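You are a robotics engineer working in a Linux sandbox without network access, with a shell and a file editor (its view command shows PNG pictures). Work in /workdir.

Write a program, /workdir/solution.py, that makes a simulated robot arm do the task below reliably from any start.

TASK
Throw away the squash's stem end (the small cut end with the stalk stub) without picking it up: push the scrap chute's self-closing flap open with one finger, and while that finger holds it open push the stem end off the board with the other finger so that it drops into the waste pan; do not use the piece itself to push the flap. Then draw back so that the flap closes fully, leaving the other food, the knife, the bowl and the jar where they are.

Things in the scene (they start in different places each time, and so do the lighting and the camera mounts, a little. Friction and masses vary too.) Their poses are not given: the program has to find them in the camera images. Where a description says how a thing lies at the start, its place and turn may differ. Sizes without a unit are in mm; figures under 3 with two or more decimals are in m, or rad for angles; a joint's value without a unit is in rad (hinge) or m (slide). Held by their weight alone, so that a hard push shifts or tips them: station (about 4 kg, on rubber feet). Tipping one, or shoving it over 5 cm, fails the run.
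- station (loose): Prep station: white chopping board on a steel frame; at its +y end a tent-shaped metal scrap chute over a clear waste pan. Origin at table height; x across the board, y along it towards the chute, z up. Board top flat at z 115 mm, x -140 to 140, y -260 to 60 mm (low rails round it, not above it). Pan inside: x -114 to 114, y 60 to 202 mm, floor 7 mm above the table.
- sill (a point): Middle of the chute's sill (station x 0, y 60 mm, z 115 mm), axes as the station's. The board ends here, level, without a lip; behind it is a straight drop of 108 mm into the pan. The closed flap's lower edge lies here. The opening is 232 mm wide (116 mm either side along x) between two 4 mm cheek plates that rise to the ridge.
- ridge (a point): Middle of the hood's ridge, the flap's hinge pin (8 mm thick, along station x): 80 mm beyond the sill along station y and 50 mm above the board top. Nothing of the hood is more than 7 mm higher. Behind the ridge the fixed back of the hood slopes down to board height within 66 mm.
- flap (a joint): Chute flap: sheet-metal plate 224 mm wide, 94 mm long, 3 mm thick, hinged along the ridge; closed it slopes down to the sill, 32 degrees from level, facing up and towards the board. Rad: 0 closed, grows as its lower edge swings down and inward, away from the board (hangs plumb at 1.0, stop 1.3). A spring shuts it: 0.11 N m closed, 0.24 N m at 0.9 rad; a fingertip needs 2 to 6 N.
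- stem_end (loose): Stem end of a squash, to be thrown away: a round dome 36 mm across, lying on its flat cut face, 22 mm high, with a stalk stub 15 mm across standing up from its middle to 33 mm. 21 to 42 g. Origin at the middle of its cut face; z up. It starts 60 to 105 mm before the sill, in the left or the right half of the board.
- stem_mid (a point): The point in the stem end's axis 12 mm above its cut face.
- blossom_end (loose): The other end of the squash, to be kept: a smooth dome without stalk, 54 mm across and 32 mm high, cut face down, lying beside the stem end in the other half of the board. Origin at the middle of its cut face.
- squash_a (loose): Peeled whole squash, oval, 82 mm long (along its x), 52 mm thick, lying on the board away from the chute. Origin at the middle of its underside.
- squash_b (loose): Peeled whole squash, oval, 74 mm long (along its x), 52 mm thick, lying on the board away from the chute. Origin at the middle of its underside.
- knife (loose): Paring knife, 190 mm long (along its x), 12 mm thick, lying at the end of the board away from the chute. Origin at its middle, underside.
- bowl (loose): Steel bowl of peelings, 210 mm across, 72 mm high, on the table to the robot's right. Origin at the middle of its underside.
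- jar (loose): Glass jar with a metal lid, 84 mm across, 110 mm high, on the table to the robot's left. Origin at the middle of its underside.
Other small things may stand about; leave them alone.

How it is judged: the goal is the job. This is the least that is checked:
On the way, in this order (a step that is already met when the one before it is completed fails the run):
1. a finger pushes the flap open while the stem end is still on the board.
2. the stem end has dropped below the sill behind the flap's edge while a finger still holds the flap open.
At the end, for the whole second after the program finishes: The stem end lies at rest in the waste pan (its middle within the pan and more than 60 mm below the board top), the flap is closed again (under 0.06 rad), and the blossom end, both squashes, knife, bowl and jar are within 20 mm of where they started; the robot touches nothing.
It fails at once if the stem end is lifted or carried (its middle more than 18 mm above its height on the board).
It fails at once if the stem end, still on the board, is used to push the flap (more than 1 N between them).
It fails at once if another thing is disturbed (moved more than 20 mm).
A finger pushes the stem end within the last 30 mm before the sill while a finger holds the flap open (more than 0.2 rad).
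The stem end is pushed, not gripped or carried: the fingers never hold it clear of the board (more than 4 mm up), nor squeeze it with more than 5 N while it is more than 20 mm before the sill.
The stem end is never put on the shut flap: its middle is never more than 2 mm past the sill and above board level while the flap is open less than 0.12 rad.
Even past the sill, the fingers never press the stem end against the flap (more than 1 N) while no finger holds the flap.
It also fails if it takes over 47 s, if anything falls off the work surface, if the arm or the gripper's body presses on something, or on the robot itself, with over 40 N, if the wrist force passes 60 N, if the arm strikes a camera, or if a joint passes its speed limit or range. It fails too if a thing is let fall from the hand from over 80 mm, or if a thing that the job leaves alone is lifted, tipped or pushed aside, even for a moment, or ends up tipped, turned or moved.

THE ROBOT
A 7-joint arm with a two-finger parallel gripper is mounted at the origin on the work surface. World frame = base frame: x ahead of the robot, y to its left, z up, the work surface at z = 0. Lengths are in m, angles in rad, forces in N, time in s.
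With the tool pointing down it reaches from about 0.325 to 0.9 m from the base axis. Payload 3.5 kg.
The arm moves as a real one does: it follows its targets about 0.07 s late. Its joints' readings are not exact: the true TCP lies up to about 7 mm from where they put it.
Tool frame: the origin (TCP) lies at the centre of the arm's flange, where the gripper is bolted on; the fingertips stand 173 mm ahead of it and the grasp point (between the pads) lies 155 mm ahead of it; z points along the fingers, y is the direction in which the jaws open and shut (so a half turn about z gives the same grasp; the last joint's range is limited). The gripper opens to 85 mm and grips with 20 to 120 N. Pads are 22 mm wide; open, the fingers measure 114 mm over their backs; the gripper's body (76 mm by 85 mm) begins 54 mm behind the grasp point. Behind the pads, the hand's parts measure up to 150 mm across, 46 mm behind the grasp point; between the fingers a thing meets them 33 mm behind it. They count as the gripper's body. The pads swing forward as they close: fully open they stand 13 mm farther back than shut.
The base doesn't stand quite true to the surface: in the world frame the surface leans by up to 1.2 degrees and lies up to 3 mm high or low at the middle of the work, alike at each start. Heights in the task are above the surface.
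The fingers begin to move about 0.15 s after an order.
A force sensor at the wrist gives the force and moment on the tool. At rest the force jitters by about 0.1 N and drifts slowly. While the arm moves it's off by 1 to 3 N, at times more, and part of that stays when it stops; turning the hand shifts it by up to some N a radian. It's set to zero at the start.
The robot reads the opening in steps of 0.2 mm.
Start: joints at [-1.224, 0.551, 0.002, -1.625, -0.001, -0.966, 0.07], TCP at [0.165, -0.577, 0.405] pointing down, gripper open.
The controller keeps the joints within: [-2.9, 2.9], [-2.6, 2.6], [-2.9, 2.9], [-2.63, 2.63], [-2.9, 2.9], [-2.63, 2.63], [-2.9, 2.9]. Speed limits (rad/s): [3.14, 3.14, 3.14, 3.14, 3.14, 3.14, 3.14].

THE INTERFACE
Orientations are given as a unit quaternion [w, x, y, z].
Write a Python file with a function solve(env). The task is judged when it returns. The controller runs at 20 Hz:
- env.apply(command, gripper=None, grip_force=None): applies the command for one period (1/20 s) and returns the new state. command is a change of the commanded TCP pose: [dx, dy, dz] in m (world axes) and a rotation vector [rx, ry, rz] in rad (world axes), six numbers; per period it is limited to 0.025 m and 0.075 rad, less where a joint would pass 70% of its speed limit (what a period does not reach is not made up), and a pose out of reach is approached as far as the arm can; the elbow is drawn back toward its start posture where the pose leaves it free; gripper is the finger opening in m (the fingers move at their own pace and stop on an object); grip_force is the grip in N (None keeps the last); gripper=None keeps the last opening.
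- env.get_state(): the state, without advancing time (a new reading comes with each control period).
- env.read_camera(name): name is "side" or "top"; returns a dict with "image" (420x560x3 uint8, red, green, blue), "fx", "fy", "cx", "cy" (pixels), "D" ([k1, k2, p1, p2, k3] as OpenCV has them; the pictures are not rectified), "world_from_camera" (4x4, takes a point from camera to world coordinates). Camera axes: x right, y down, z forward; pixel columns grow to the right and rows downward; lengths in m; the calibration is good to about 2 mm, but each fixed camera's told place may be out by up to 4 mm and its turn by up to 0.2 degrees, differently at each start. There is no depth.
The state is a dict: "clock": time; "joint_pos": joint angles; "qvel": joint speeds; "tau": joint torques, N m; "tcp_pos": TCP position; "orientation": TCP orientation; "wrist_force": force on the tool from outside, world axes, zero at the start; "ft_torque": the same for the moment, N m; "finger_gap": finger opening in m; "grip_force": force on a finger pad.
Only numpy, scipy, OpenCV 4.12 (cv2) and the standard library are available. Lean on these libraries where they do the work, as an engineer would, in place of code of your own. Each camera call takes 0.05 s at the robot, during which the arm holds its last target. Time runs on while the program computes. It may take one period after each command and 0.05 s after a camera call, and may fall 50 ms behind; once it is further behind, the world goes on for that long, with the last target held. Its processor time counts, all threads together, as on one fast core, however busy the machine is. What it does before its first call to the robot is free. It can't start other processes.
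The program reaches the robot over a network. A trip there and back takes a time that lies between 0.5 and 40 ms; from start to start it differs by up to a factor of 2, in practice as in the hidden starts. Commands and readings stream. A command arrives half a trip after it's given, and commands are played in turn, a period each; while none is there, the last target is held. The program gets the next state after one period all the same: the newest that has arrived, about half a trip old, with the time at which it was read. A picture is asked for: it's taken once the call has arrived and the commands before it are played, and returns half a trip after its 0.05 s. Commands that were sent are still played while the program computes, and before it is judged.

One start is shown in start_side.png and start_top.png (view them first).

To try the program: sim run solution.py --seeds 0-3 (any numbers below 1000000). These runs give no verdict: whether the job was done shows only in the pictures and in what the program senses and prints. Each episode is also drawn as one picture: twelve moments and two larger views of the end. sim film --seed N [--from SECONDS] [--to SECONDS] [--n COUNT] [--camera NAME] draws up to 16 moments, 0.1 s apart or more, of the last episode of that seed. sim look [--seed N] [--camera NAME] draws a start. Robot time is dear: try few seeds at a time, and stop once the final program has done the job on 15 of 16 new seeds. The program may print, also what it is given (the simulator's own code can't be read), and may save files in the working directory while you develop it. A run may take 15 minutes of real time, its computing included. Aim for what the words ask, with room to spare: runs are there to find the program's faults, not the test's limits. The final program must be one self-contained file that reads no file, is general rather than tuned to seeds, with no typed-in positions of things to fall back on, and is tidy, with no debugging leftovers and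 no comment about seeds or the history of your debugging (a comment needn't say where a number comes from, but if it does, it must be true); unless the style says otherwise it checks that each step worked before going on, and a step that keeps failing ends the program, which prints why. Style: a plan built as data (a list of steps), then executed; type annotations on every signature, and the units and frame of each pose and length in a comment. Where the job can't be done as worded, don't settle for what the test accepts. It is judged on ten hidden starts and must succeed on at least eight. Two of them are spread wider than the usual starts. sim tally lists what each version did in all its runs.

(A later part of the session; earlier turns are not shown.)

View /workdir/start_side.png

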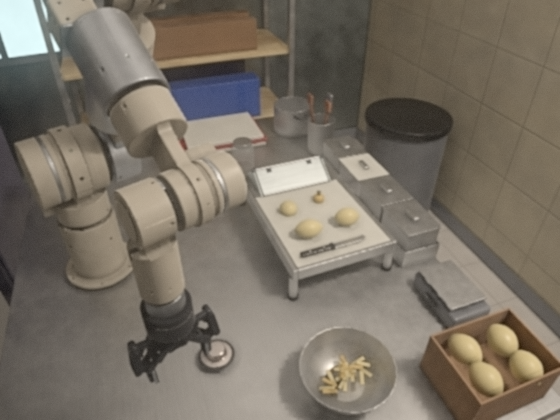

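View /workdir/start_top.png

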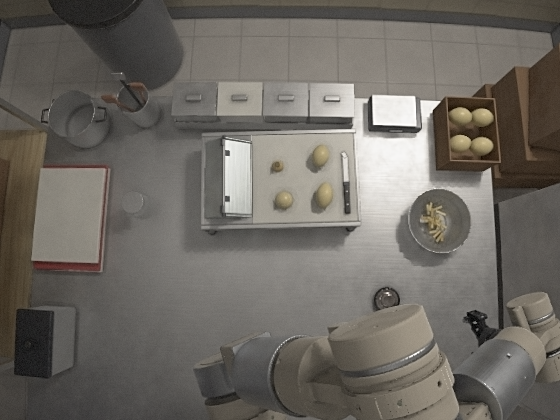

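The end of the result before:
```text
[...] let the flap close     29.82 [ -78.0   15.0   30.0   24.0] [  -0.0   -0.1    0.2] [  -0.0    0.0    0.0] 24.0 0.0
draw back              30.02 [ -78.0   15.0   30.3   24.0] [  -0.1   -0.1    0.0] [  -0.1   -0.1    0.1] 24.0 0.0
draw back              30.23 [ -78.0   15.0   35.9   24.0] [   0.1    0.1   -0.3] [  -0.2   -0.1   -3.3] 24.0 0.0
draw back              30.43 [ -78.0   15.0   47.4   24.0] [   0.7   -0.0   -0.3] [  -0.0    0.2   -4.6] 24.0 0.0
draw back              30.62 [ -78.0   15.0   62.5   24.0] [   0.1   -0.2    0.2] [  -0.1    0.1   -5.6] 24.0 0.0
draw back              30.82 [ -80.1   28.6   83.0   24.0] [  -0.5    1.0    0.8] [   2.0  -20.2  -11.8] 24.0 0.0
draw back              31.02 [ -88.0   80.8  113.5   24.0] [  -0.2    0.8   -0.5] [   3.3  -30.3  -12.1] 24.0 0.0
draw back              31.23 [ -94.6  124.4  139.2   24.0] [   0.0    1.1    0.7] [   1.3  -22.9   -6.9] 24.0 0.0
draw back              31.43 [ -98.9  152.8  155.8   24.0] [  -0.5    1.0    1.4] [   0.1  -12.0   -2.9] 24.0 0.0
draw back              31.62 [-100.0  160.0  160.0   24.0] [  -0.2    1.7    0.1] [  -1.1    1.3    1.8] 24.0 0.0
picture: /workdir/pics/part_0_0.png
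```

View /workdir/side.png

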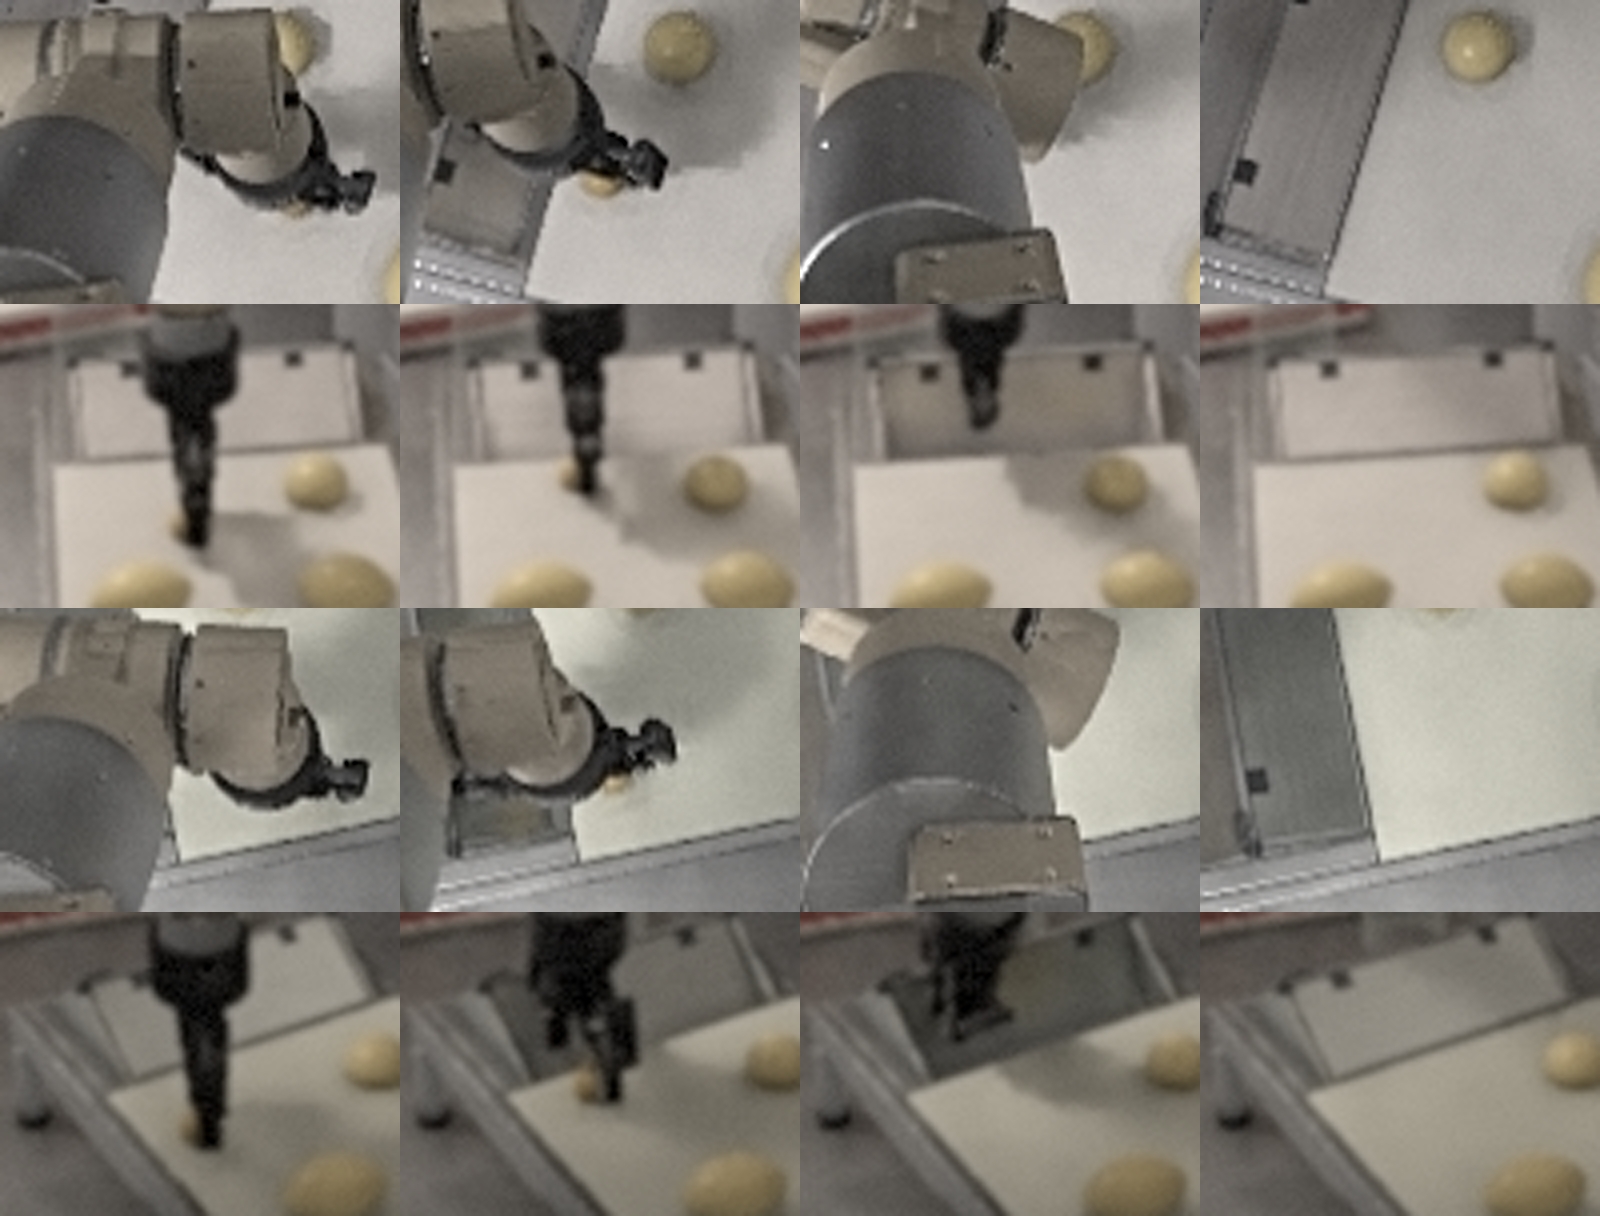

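```bash
cd /workdir; cat > grab.py <<'E'
import numpy as np, pickle
def solve(env):
    d={'top':[env.read_camera('top') for _ in range(3)]}
    k=int(abs(d['top'][0]['world_from_camera'][0,3])*1e8)
    pickle.dump(d,open(f'data/g{k}.pkl','wb'));print('K',k)
E
for s in 15 25 27 31 34 41 50 54 55 58; do k=$(sim run grab.py --seeds $s | awk '/K /{print $2}'); mv data/g$k.pkl data/s$s.pkl; done
cat > l3.py <<'E'
from solution import *
import pickle
T=[]
for s in (15,25,27,31,34,41,50,54,55,58):
    d=pickle.load(open(f'data/s{s}.pkl','rb'))['top']
    sh=dict(d[0],image=np.mean([c['image'] for c in d],0,dtype=np.float32));g=log_grey(sh)
    m=refine_board(g,refine_board(g,search_board(g)));sill=m@level_frame(0,.16,0,0);f=find_food(sh,sill)
    print(s,sh['world_from_camera'][:3,3].round(3),m[:2,3].round(2),[round(p.radius*1e3,1) for p in f],f[0].centre.round(3))
    v=plan_view(sh,sill,(-.16,.16,-.34,.1),.001);y=np.clip(yellowness(v)*500,0,255)
    v=v.astype(np.uint8)[:,:,::-1].copy()
    for x in(20,300):
        for yy in(20,340):cv2.circle(v,(x,yy),2,(0,0,255),-1)
    for p in f:
        q=np.round((p.outline+[.16,.34])*1e3).astype(int)[::3];v[q[:,1],q[:,0]]=(255,0,0)
    T.append(np.vstack([v[::-1],cv2.applyColorMap(y.astype(np.uint8),cv2.COLORMAP_JET)[::-1]]))
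cv2.imwrite('top.png',np.vstack([np.hstack(T[:5]),np.hstack(T[5:])]))
E
python3 l3.py
```

View /workdir/top.png

```text
Traceback (most recent call last):
  File "/workdir/l3.py", line 7, in <module>
    m=refine_board(g,refine_board(g,search_board(g)));sill=m@level_frame(0,.16,0,0);f=find_food(sh,sill)
                                    ~~~~~~~~~~~~^^^
  File "/workdir/solution.py", line 119, in search_board
    raise StepFailed(f"no board in view (best outline match {best_score:.2f})")
solution.StepFailed: no board in view (best outline match 0.62)
```

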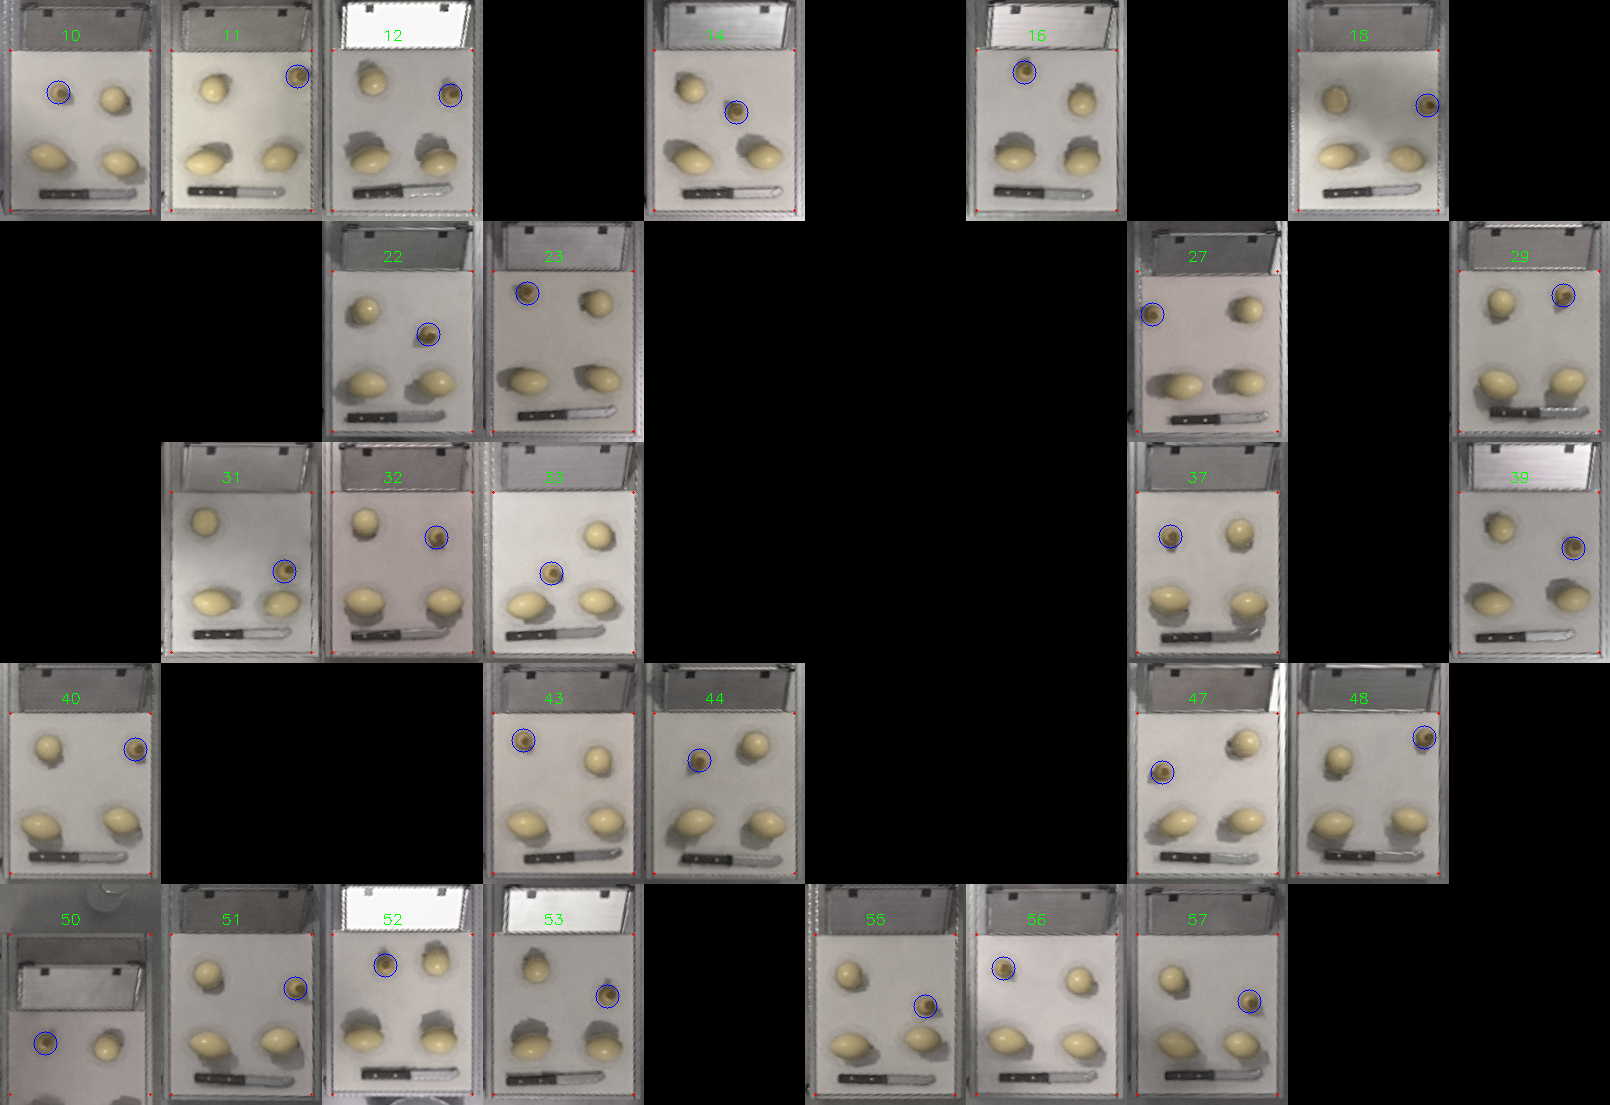

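```bash
cd /workdir; python3 - <<'E'
import pickle,cv2,numpy as np
T=[]
for s in (15,25,27,34,41,50):
    d=pickle.load(open(f'data/s{s}.pkl','rb'))['top']
    im=np.mean([c['image'] for c in d],0).astype(np.uint8)[100:280,140:390,::-1]
    T.append(cv2.resize(im,None,fx=3,fy=3,interpolation=cv2.INTER_CUBIC))
cv2.imwrite('top.png',np.vstack([np.hstack(T[i:i+2]) for i in (0,2,4)]))
E
```

View /workdir/top.png

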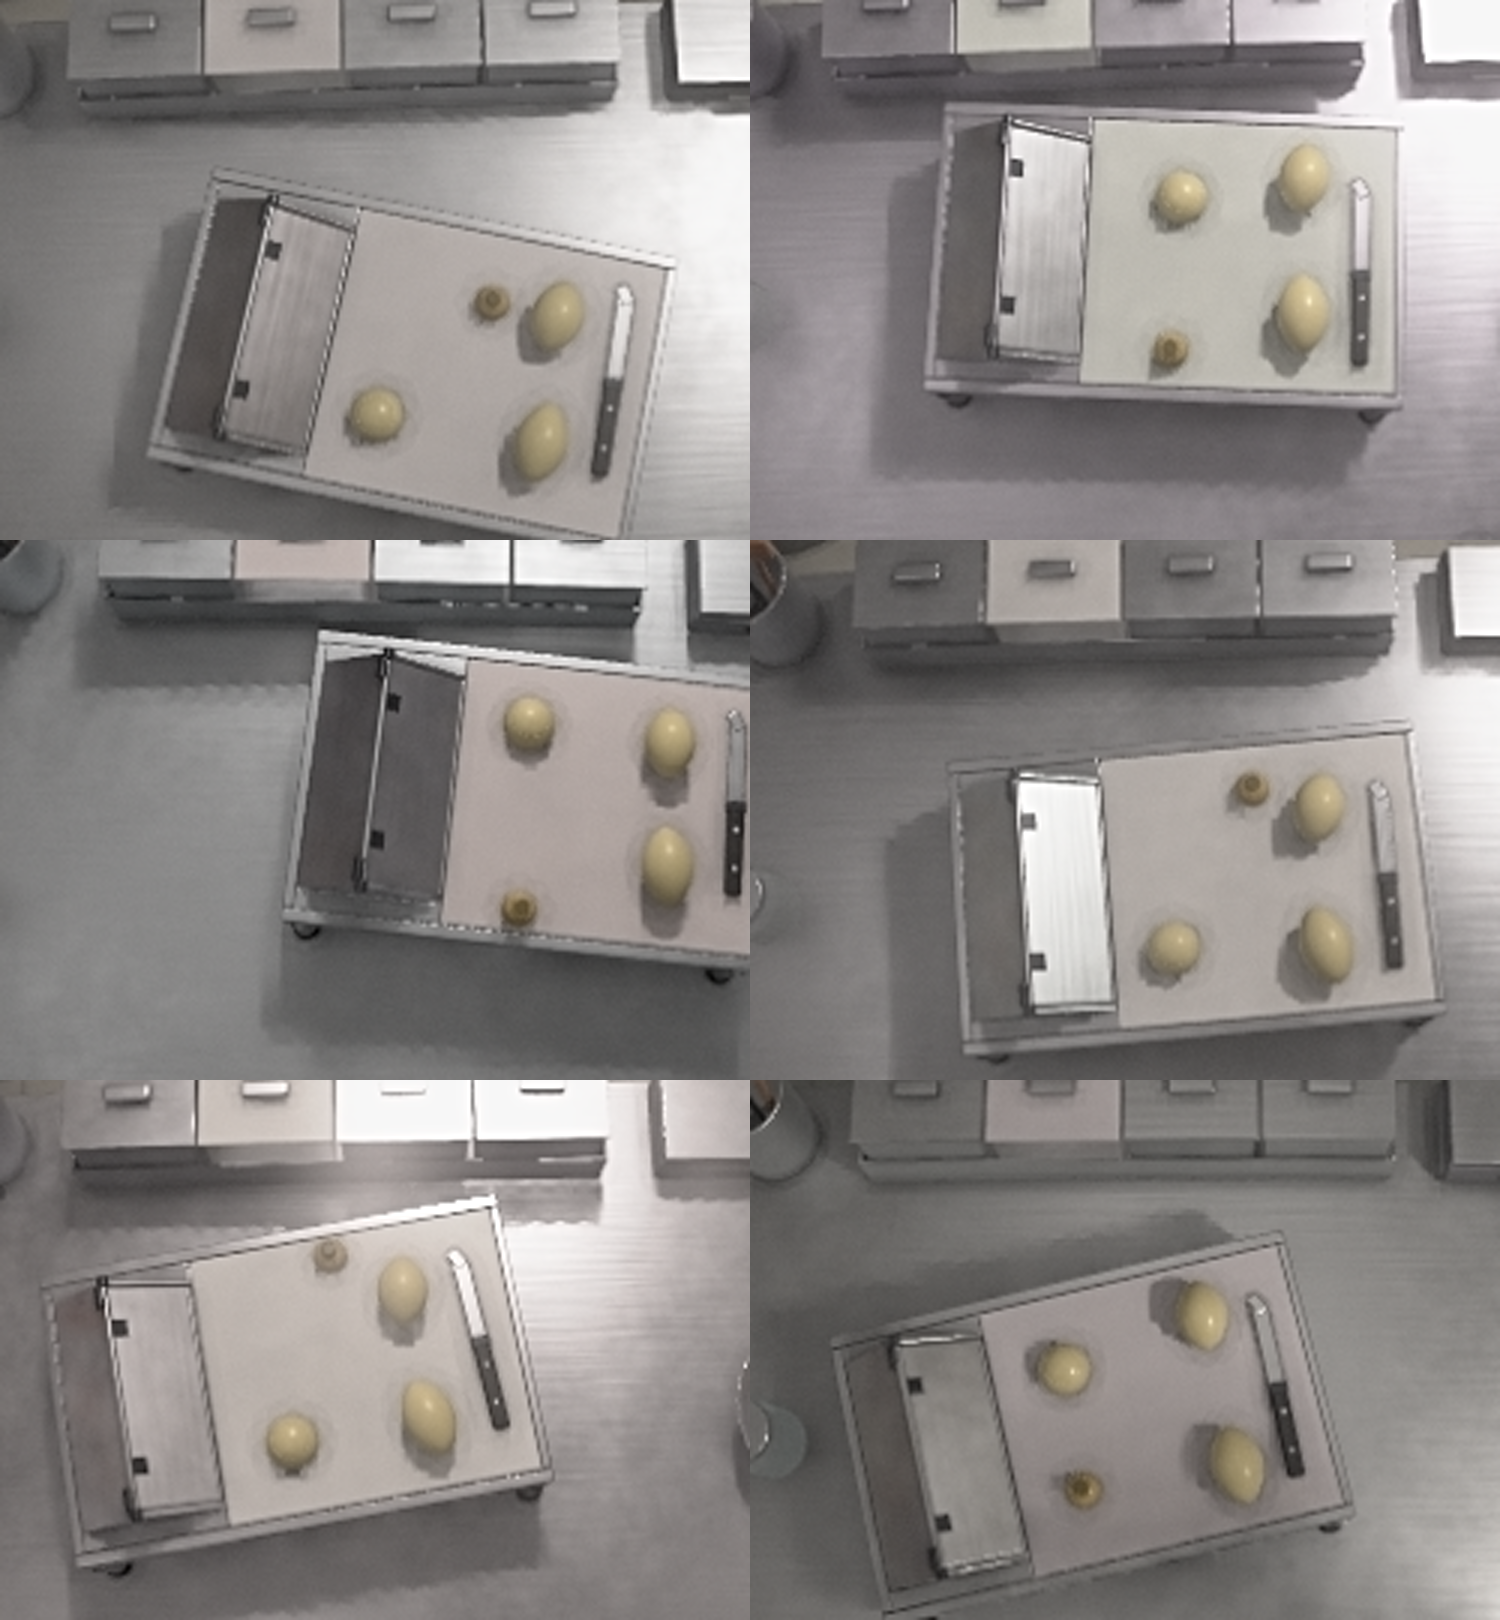

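```bash
cd /workdir; cat > ed1.py <<'E'
s=open('solution.py').read()
def between(a,b,new):
    global s
    i=s.index(a);j=s.index(b,i);s=s[:i]+new+s[j:]
between('def log_grey','def refine_board','''def log_grey(shot: Shot) -> Shot:
    """Log brightness, in which contrast does not depend on the strength of the light."""
    return dict(shot, image=np.log(shot["image"].mean(axis=2) + 10))


def search_board(grey: Shot) -> list[Array]:
    """Middles (4x4, world) of board-sized rectangles with a dark border, best match first."""
    cell, span, mid_reach = 0.004, 0.5, 0.6  # m; the search is centred at world x = mid_reach
    full_edge = 0.05  # log brightness per cell that counts as a clear edge
    # The border may be only a hairline seam; thickening it takes about a cell off each side.
    bold = dict(grey, image=cv2.erode(grey["image"], np.ones((3, 3), np.uint8)))
    nx, ny = round(BOARD_HALF_WIDTH / cell) - 1, round(BOARD_LENGTH / 2 / cell) - 1
    matches = []
    for yaw in np.radians(np.arange(-90, 90, 1.5)):
        frame = level_frame(mid_reach, 0, BOARD_HEIGHT, yaw)
        slopes = np.gradient(plan_view(bold, frame, (-span, span, -span, span), cell) / full_edge)
        edges = [np.roll(cv2.blur(np.clip(sign * slopes[axis], 0, 1), box), sign * half, axis)
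                 for axis, half, box in ((0, ny, (2 * nx + 1, 1)), (1, nx, (1, 2 * ny + 1)))
                 for sign in (1, -1)]
        clutter = cv2.blur(np.minimum(cv2.magnitude(*slopes), 1), (2 * nx - 3, 2 * ny - 3))
        _, score, _, (column, row) = cv2.minMaxLoc(sum(edges) / 4 - clutter)
        matches.append((score, frame @ level_frame(column * cell - span, row * cell - span, 0, 0)))
    matches.sort(key=lambda match: -match[0])
    return [middle for score, middle in matches[:4] if score > 0.35]


''')
between('def yellowness','@dataclass(frozen=True)\nclass Scene','''def yellowness(view: Array) -> Array:
    """How much yellower each cell is than the typical one, as a log colour ratio."""
    tint = np.log((view[..., :2].mean(axis=2) + 10) / (view[..., 2] + 10))
    return tint - np.median(tint)


def find_food(shot: Shot, sill: Array, height: float = 0.005) -> list[Piece]:
    """The food on board and flap, smallest first, outlined at z = height (m) of sill (4x4, world)."""
    cell, faint = 0.001, 0.07  # m; the least yellowness of food, in glare
    corner = np.array([-BOARD_HALF_WIDTH - 0.010, -BOARD_LENGTH])  # m, sill frame
    view = plan_view(shot, sill @ level_frame(0, 0, height, 0), (corner[0], -corner[0], corner[1], RIDGE_Y / 2), cell)
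    yellow = cv2.GaussianBlur(yellowness(view), (0, 0), 1.5)
    yellow = cv2.morphologyEx(yellow, cv2.MORPH_TOPHAT, np.ones((81, 81), np.uint8))  # drops the light's own tint
    labels, count = ndimage.label(ndimage.binary_opening(yellow > faint + np.median(yellow), iterations=5))
    pieces = []
    for label in range(1, count + 1):
        blob = labels == label
        solid = ndimage.binary_dilation(blob, iterations=3) & (yellow > 0.55 * np.median(yellow[blob]))
        contours = cv2.findContours(solid.astype(np.uint8), cv2.RETR_EXTERNAL, cv2.CHAIN_APPROX_NONE)[0]
        contour = max(contours, key=len)
        moments = cv2.moments(cv2.convexHull(contour))
        radius = float(np.sqrt(moments["m00"] / np.pi)) * cell
        if radius > 0.7 * STEM_RADIUS:
            centre = np.array([moments["m10"], moments["m01"]]) / moments["m00"]
            pieces.append(Piece(corner + centre * cell, corner + contour[:, 0] * cell, radius))
    return sorted(pieces, key=lambda piece: piece.radius)


def is_stem_end(piece: Piece) -> bool:
    """Nearer in size to the stem end than to the next smallest piece, the blossom end."""
    return piece.radius < (STEM_RADIUS + BLOSSOM_RADIUS) / 2


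''')
between('    middle = refine_board(grey, refine','# -------------------------------------------------------------'+'--- moving','''    for rough in search_board(grey):
        middle = refine_board(grey, refine_board(grey, rough))
        for turn in (0.0, np.pi):
            sill = middle @ level_frame(0, 0, 0, turn) @ level_frame(0, BOARD_LENGTH / 2, 0, 0)
            food = [piece for piece in find_food(shot, sill) if piece.centre[1] < -STEM_RADIUS]
            if len(food) >= 4 and sum(map(is_stem_end, food)) == 1 and food[0].centre[1] > food[-1].centre[1]:
                return Scene(shot, sill, food[0], food[1:])
    raise StepFailed("found no board with a stem end and three larger pieces on it")


''')
s=s.replace('''STEM_RADIUS, STEM_DOME_HEIGHT = 0.018, 0.022
''','''STEM_RADIUS, STEM_DOME_HEIGHT = 0.018, 0.022
BLOSSOM_RADIUS = 0.027
''')
open('solution.py','w').write(s)
E
grep -q BLOSSOM_RADIUS solution.py || python3 ed1.py
sed -i 's/search_board(g))/search_board(g)[0])/' l3.py; python3 l3.py; cp top.png side.png; python3 looks.py | tail -50
```

View /workdir/side.png

```text
15 [ 0.367 -0.104  1.266] [ 0.5  -0.14] [17.7, 26.6, 29.5, 30.8] [ 0.068 -0.153]
25 [ 0.335 -0.099  1.273] [ 0.59 -0.15] [18.4, 26.9, 29.3, 30.9] [-0.103 -0.092]
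27 [ 0.337 -0.068  1.271] [ 0.59 -0.25] [18.2, 27.4, 30.4, 32.0] [-0.118 -0.078]
31 [ 0.33  -0.104  1.244] [0.62 0.03] [18.9, 27.9, 30.3, 31.7] [ 0.085 -0.158]
34 [ 0.337 -0.105  1.271] [ 0.55 -0.15] [17.8, 26.4, 29.3, 30.8] [ 0.093 -0.157]
41 [ 0.334 -0.093  1.268] [ 0.58 -0.03] [17.7, 26.5, 29.0, 31.1] [ 0.117 -0.148]
50 [ 0.343 -0.099  1.275] [ 0.53 -0.05] [19.0, 27.4, 30.3, 31.8] [-0.065 -0.068]
54 [ 0.36  -0.084  1.248] [ 0.46 -0.1 ] [18.0, 26.6, 29.4, 30.7] [ 0.057 -0.142]
55 [ 0.346 -0.067  1.265] [0.52 0.  ] [18.2, 26.9, 29.8, 31.3] [ 0.08  -0.144]
58 [ 0.347 -0.104  1.237] [ 0.56 -0.18] [18.4, 27.1, 29.9, 30.9] [-0.043 -0.128]
10 [521. -72.] -7 stem [-44. -85.] [18. 27. 30. 31.] room [ 65. 137.  87.]
11 [610. -39.] -13 stem [111. -53.] [19. 27. 30. 32.] room [123. 120. 198.]
12 [589.  43.] -11 stem [ 95. -90.] [19. 27. 30. 31.] room [112.  90. 151.]
13 [508. 106.] -11 stem [ 113. -106.] [18. 26. 30. 31.] room [136.  74. 155.]
14 [488.  91.] 11 stem [  23. -124.] [18. 27. 30. 32.] room [55. 57. 83.]
15 [522.  15.] -11 stem [  68. -152.] [18. 26. 29. 31.] room [116.  22.  95.]
16 [594. -13.] -3 stem [-45. -44.] [19. 27. 31. 32.] room [ 84. 165. 126.]
17 [601. -43.] -5 stem [ 86. -75.] [18. 27. 30. 32.] room [104. 108. 150.]
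18 [504.  51.] -10 stem [ 117. -111.] [18. 27. 30. 31.] room [138.  70. 150.]
19 [547. 191.] -12 stem [116. -75.] [18. 26. 30. 31.] room [140. 100. 176.]
20 [467. -20.] 0 stem [  72. -129.] [18. 26. 29. 30.] room [ 94.  51. 123.]
21 [547.  -9.] -12 stem [ 85. -62.] [18. 27. 30. 31.] room [ 95. 105. 170.]
22 [549. -93.] 5 stem [  52. -126.] [18. 27. 30. 32.] room [ 89.  55. 109.]
23 [505.  42.] -11 stem [-72. -44.] [18. 27. 31. 32.] room [ 97. 176. 133.]
24 [473. -29.] 1 stem [-69. -56.] [18. 26. 30. 31.] room [ 93. 167. 112.]
25 [616.  14.] -1 stem [-102.  -93.] [18. 27. 29. 31.] room [112. 174.  94.]
26 [550. -53.] 6 stem [  67. -140.] [18. 27. 30. 31.] room [ 93.  40. 106.]
27 [ 618. -107.] -6 stem [-117.  -79.] [18. 27. 30. 32.] room [145. 182. 111.]
28 [495. 139.] -12 stem [ -43. -108.] [19. 27. 29. 31.] room [ 55. 106.  62.]
29 [524. -78.] -11 stem [ 68. -49.] [19. 27. 31. 32.] room [ 80. 128. 174.]
30 [459. -68.] 4 stem [  84. -111.] [18. 27. 30. 32.] room [111.  67. 139.]
31 [574. 168.] 5 stem [  85. -157.] [19. 28. 30. 32.] room [140.  22. 103.]
32 [463.   3.] -5 stem [ 68. -89.] [19. 28. 31. 32.] room [100.  87. 145.]
33 [591.  90.] -8 stem [ -25. -162.] [19. 28. 30. 32.] room [74. 55. 30.]
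34 [509. -12.] 6 stem [  91. -156.] [17. 26. 29. 30.] room [135.  26. 118.]
35 [425. -22.] 14 stem [  54. -146.] [19. 27. 31. 32.] room [ 95.  32. 103.]
36 [521. -19.] -3 stem [-72. -88.] [18. 26. 29. 31.] room [ 97. 155.  95.]
37 [587. 138.] 8 stem [-75. -89.] [18. 28. 31. 32.] room [ 93. 158.  82.]
38 [555. 124.] 4 stem [  89. -157.] [18. 27. 30. 31.] room [125.  22. 110.]
39 [499. 146.] -6 stem [  88. -113.] [18. 27. 30. 31.] room [104.  56. 143.]
40 [535.   9.] -12 stem [109. -72.] [18. 27. 30. 32.] room [129. 102. 196.]
41 [549. 141.] 11 stem [ 117. -148.] [17. 26. 29. 31.] room [151.  38. 140.]
42 [478.  50.] 5 stem [ -81. -140.] [18. 27. 29. 31.] room [115. 114.  38.]
43 [534.  -4.] 10 stem [-80. -55.] [19. 27. 31. 32.] room [108. 182. 123.]
44 [508. -35.] 14 stem [-50. -93.] [19. 28. 31. 32.] room [ 67. 135.  80.]
45 [544. -63.] 10 stem [ 93. -67.] [19. 28. 31. 32.] room [115. 108. 166.]
46 [474. -47.] 5 stem [ -73. -116.] [18. 27. 30. 31.] room [103. 123.  57.]
47 [579.  96.] 6 stem [ -89. -118.] [18. 28. 30. 31.] room [125. 142.  63.]
48 [584.  70.] 5 stem [111. -49.] [18. 27. 30. 32.] room [131. 125. 200.]
49 [523.  91.] 5 stem [-112.  -46.] [18. 27. 30. 31.] room [146. 200. 126.]
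50 [496.  91.] 14 stem [-64. -69.] [19. 27. 30. 31.] room [ 78. 165. 109.]
51 [590. -52.] -6 stem [ 107. -108.] [19. 27. 31. 32.] room [131.  66. 156.]
52 [487.  -0.] -15 stem [-35. -69.] [19. 27. 30. 31.] room [ 57. 134. 104.]
53 [556. 100.] 13 stem [  86. -123.] [19. 27. 30. 31.] room [107.  58. 127.]
54 [431.  35.] 4 stem [  58. -141.] [18. 27. 30. 31.] room [94. 42. 98.]
55 [552. 156.] -9 stem [  79. -144.] [18. 27. 30. 31.] room [118.  23. 117.]
56 [514.  42.] 8 stem [-87. -69.] [18. 27. 30. 31.] room [110. 168. 100.]
57 [460. -60.] -5 stem [  83. -134.] [18. 27. 30. 31.] room [111.  43. 118.]
58 [578.  -9.] 0 stem [ -44. -127.] [19. 28. 31. 32.] room [ 73. 105.  47.]
59 [595. 182.] -4 stem [ 39. -93.] [18. 27. 30. 31.] room [ 70.  83. 112.]
```

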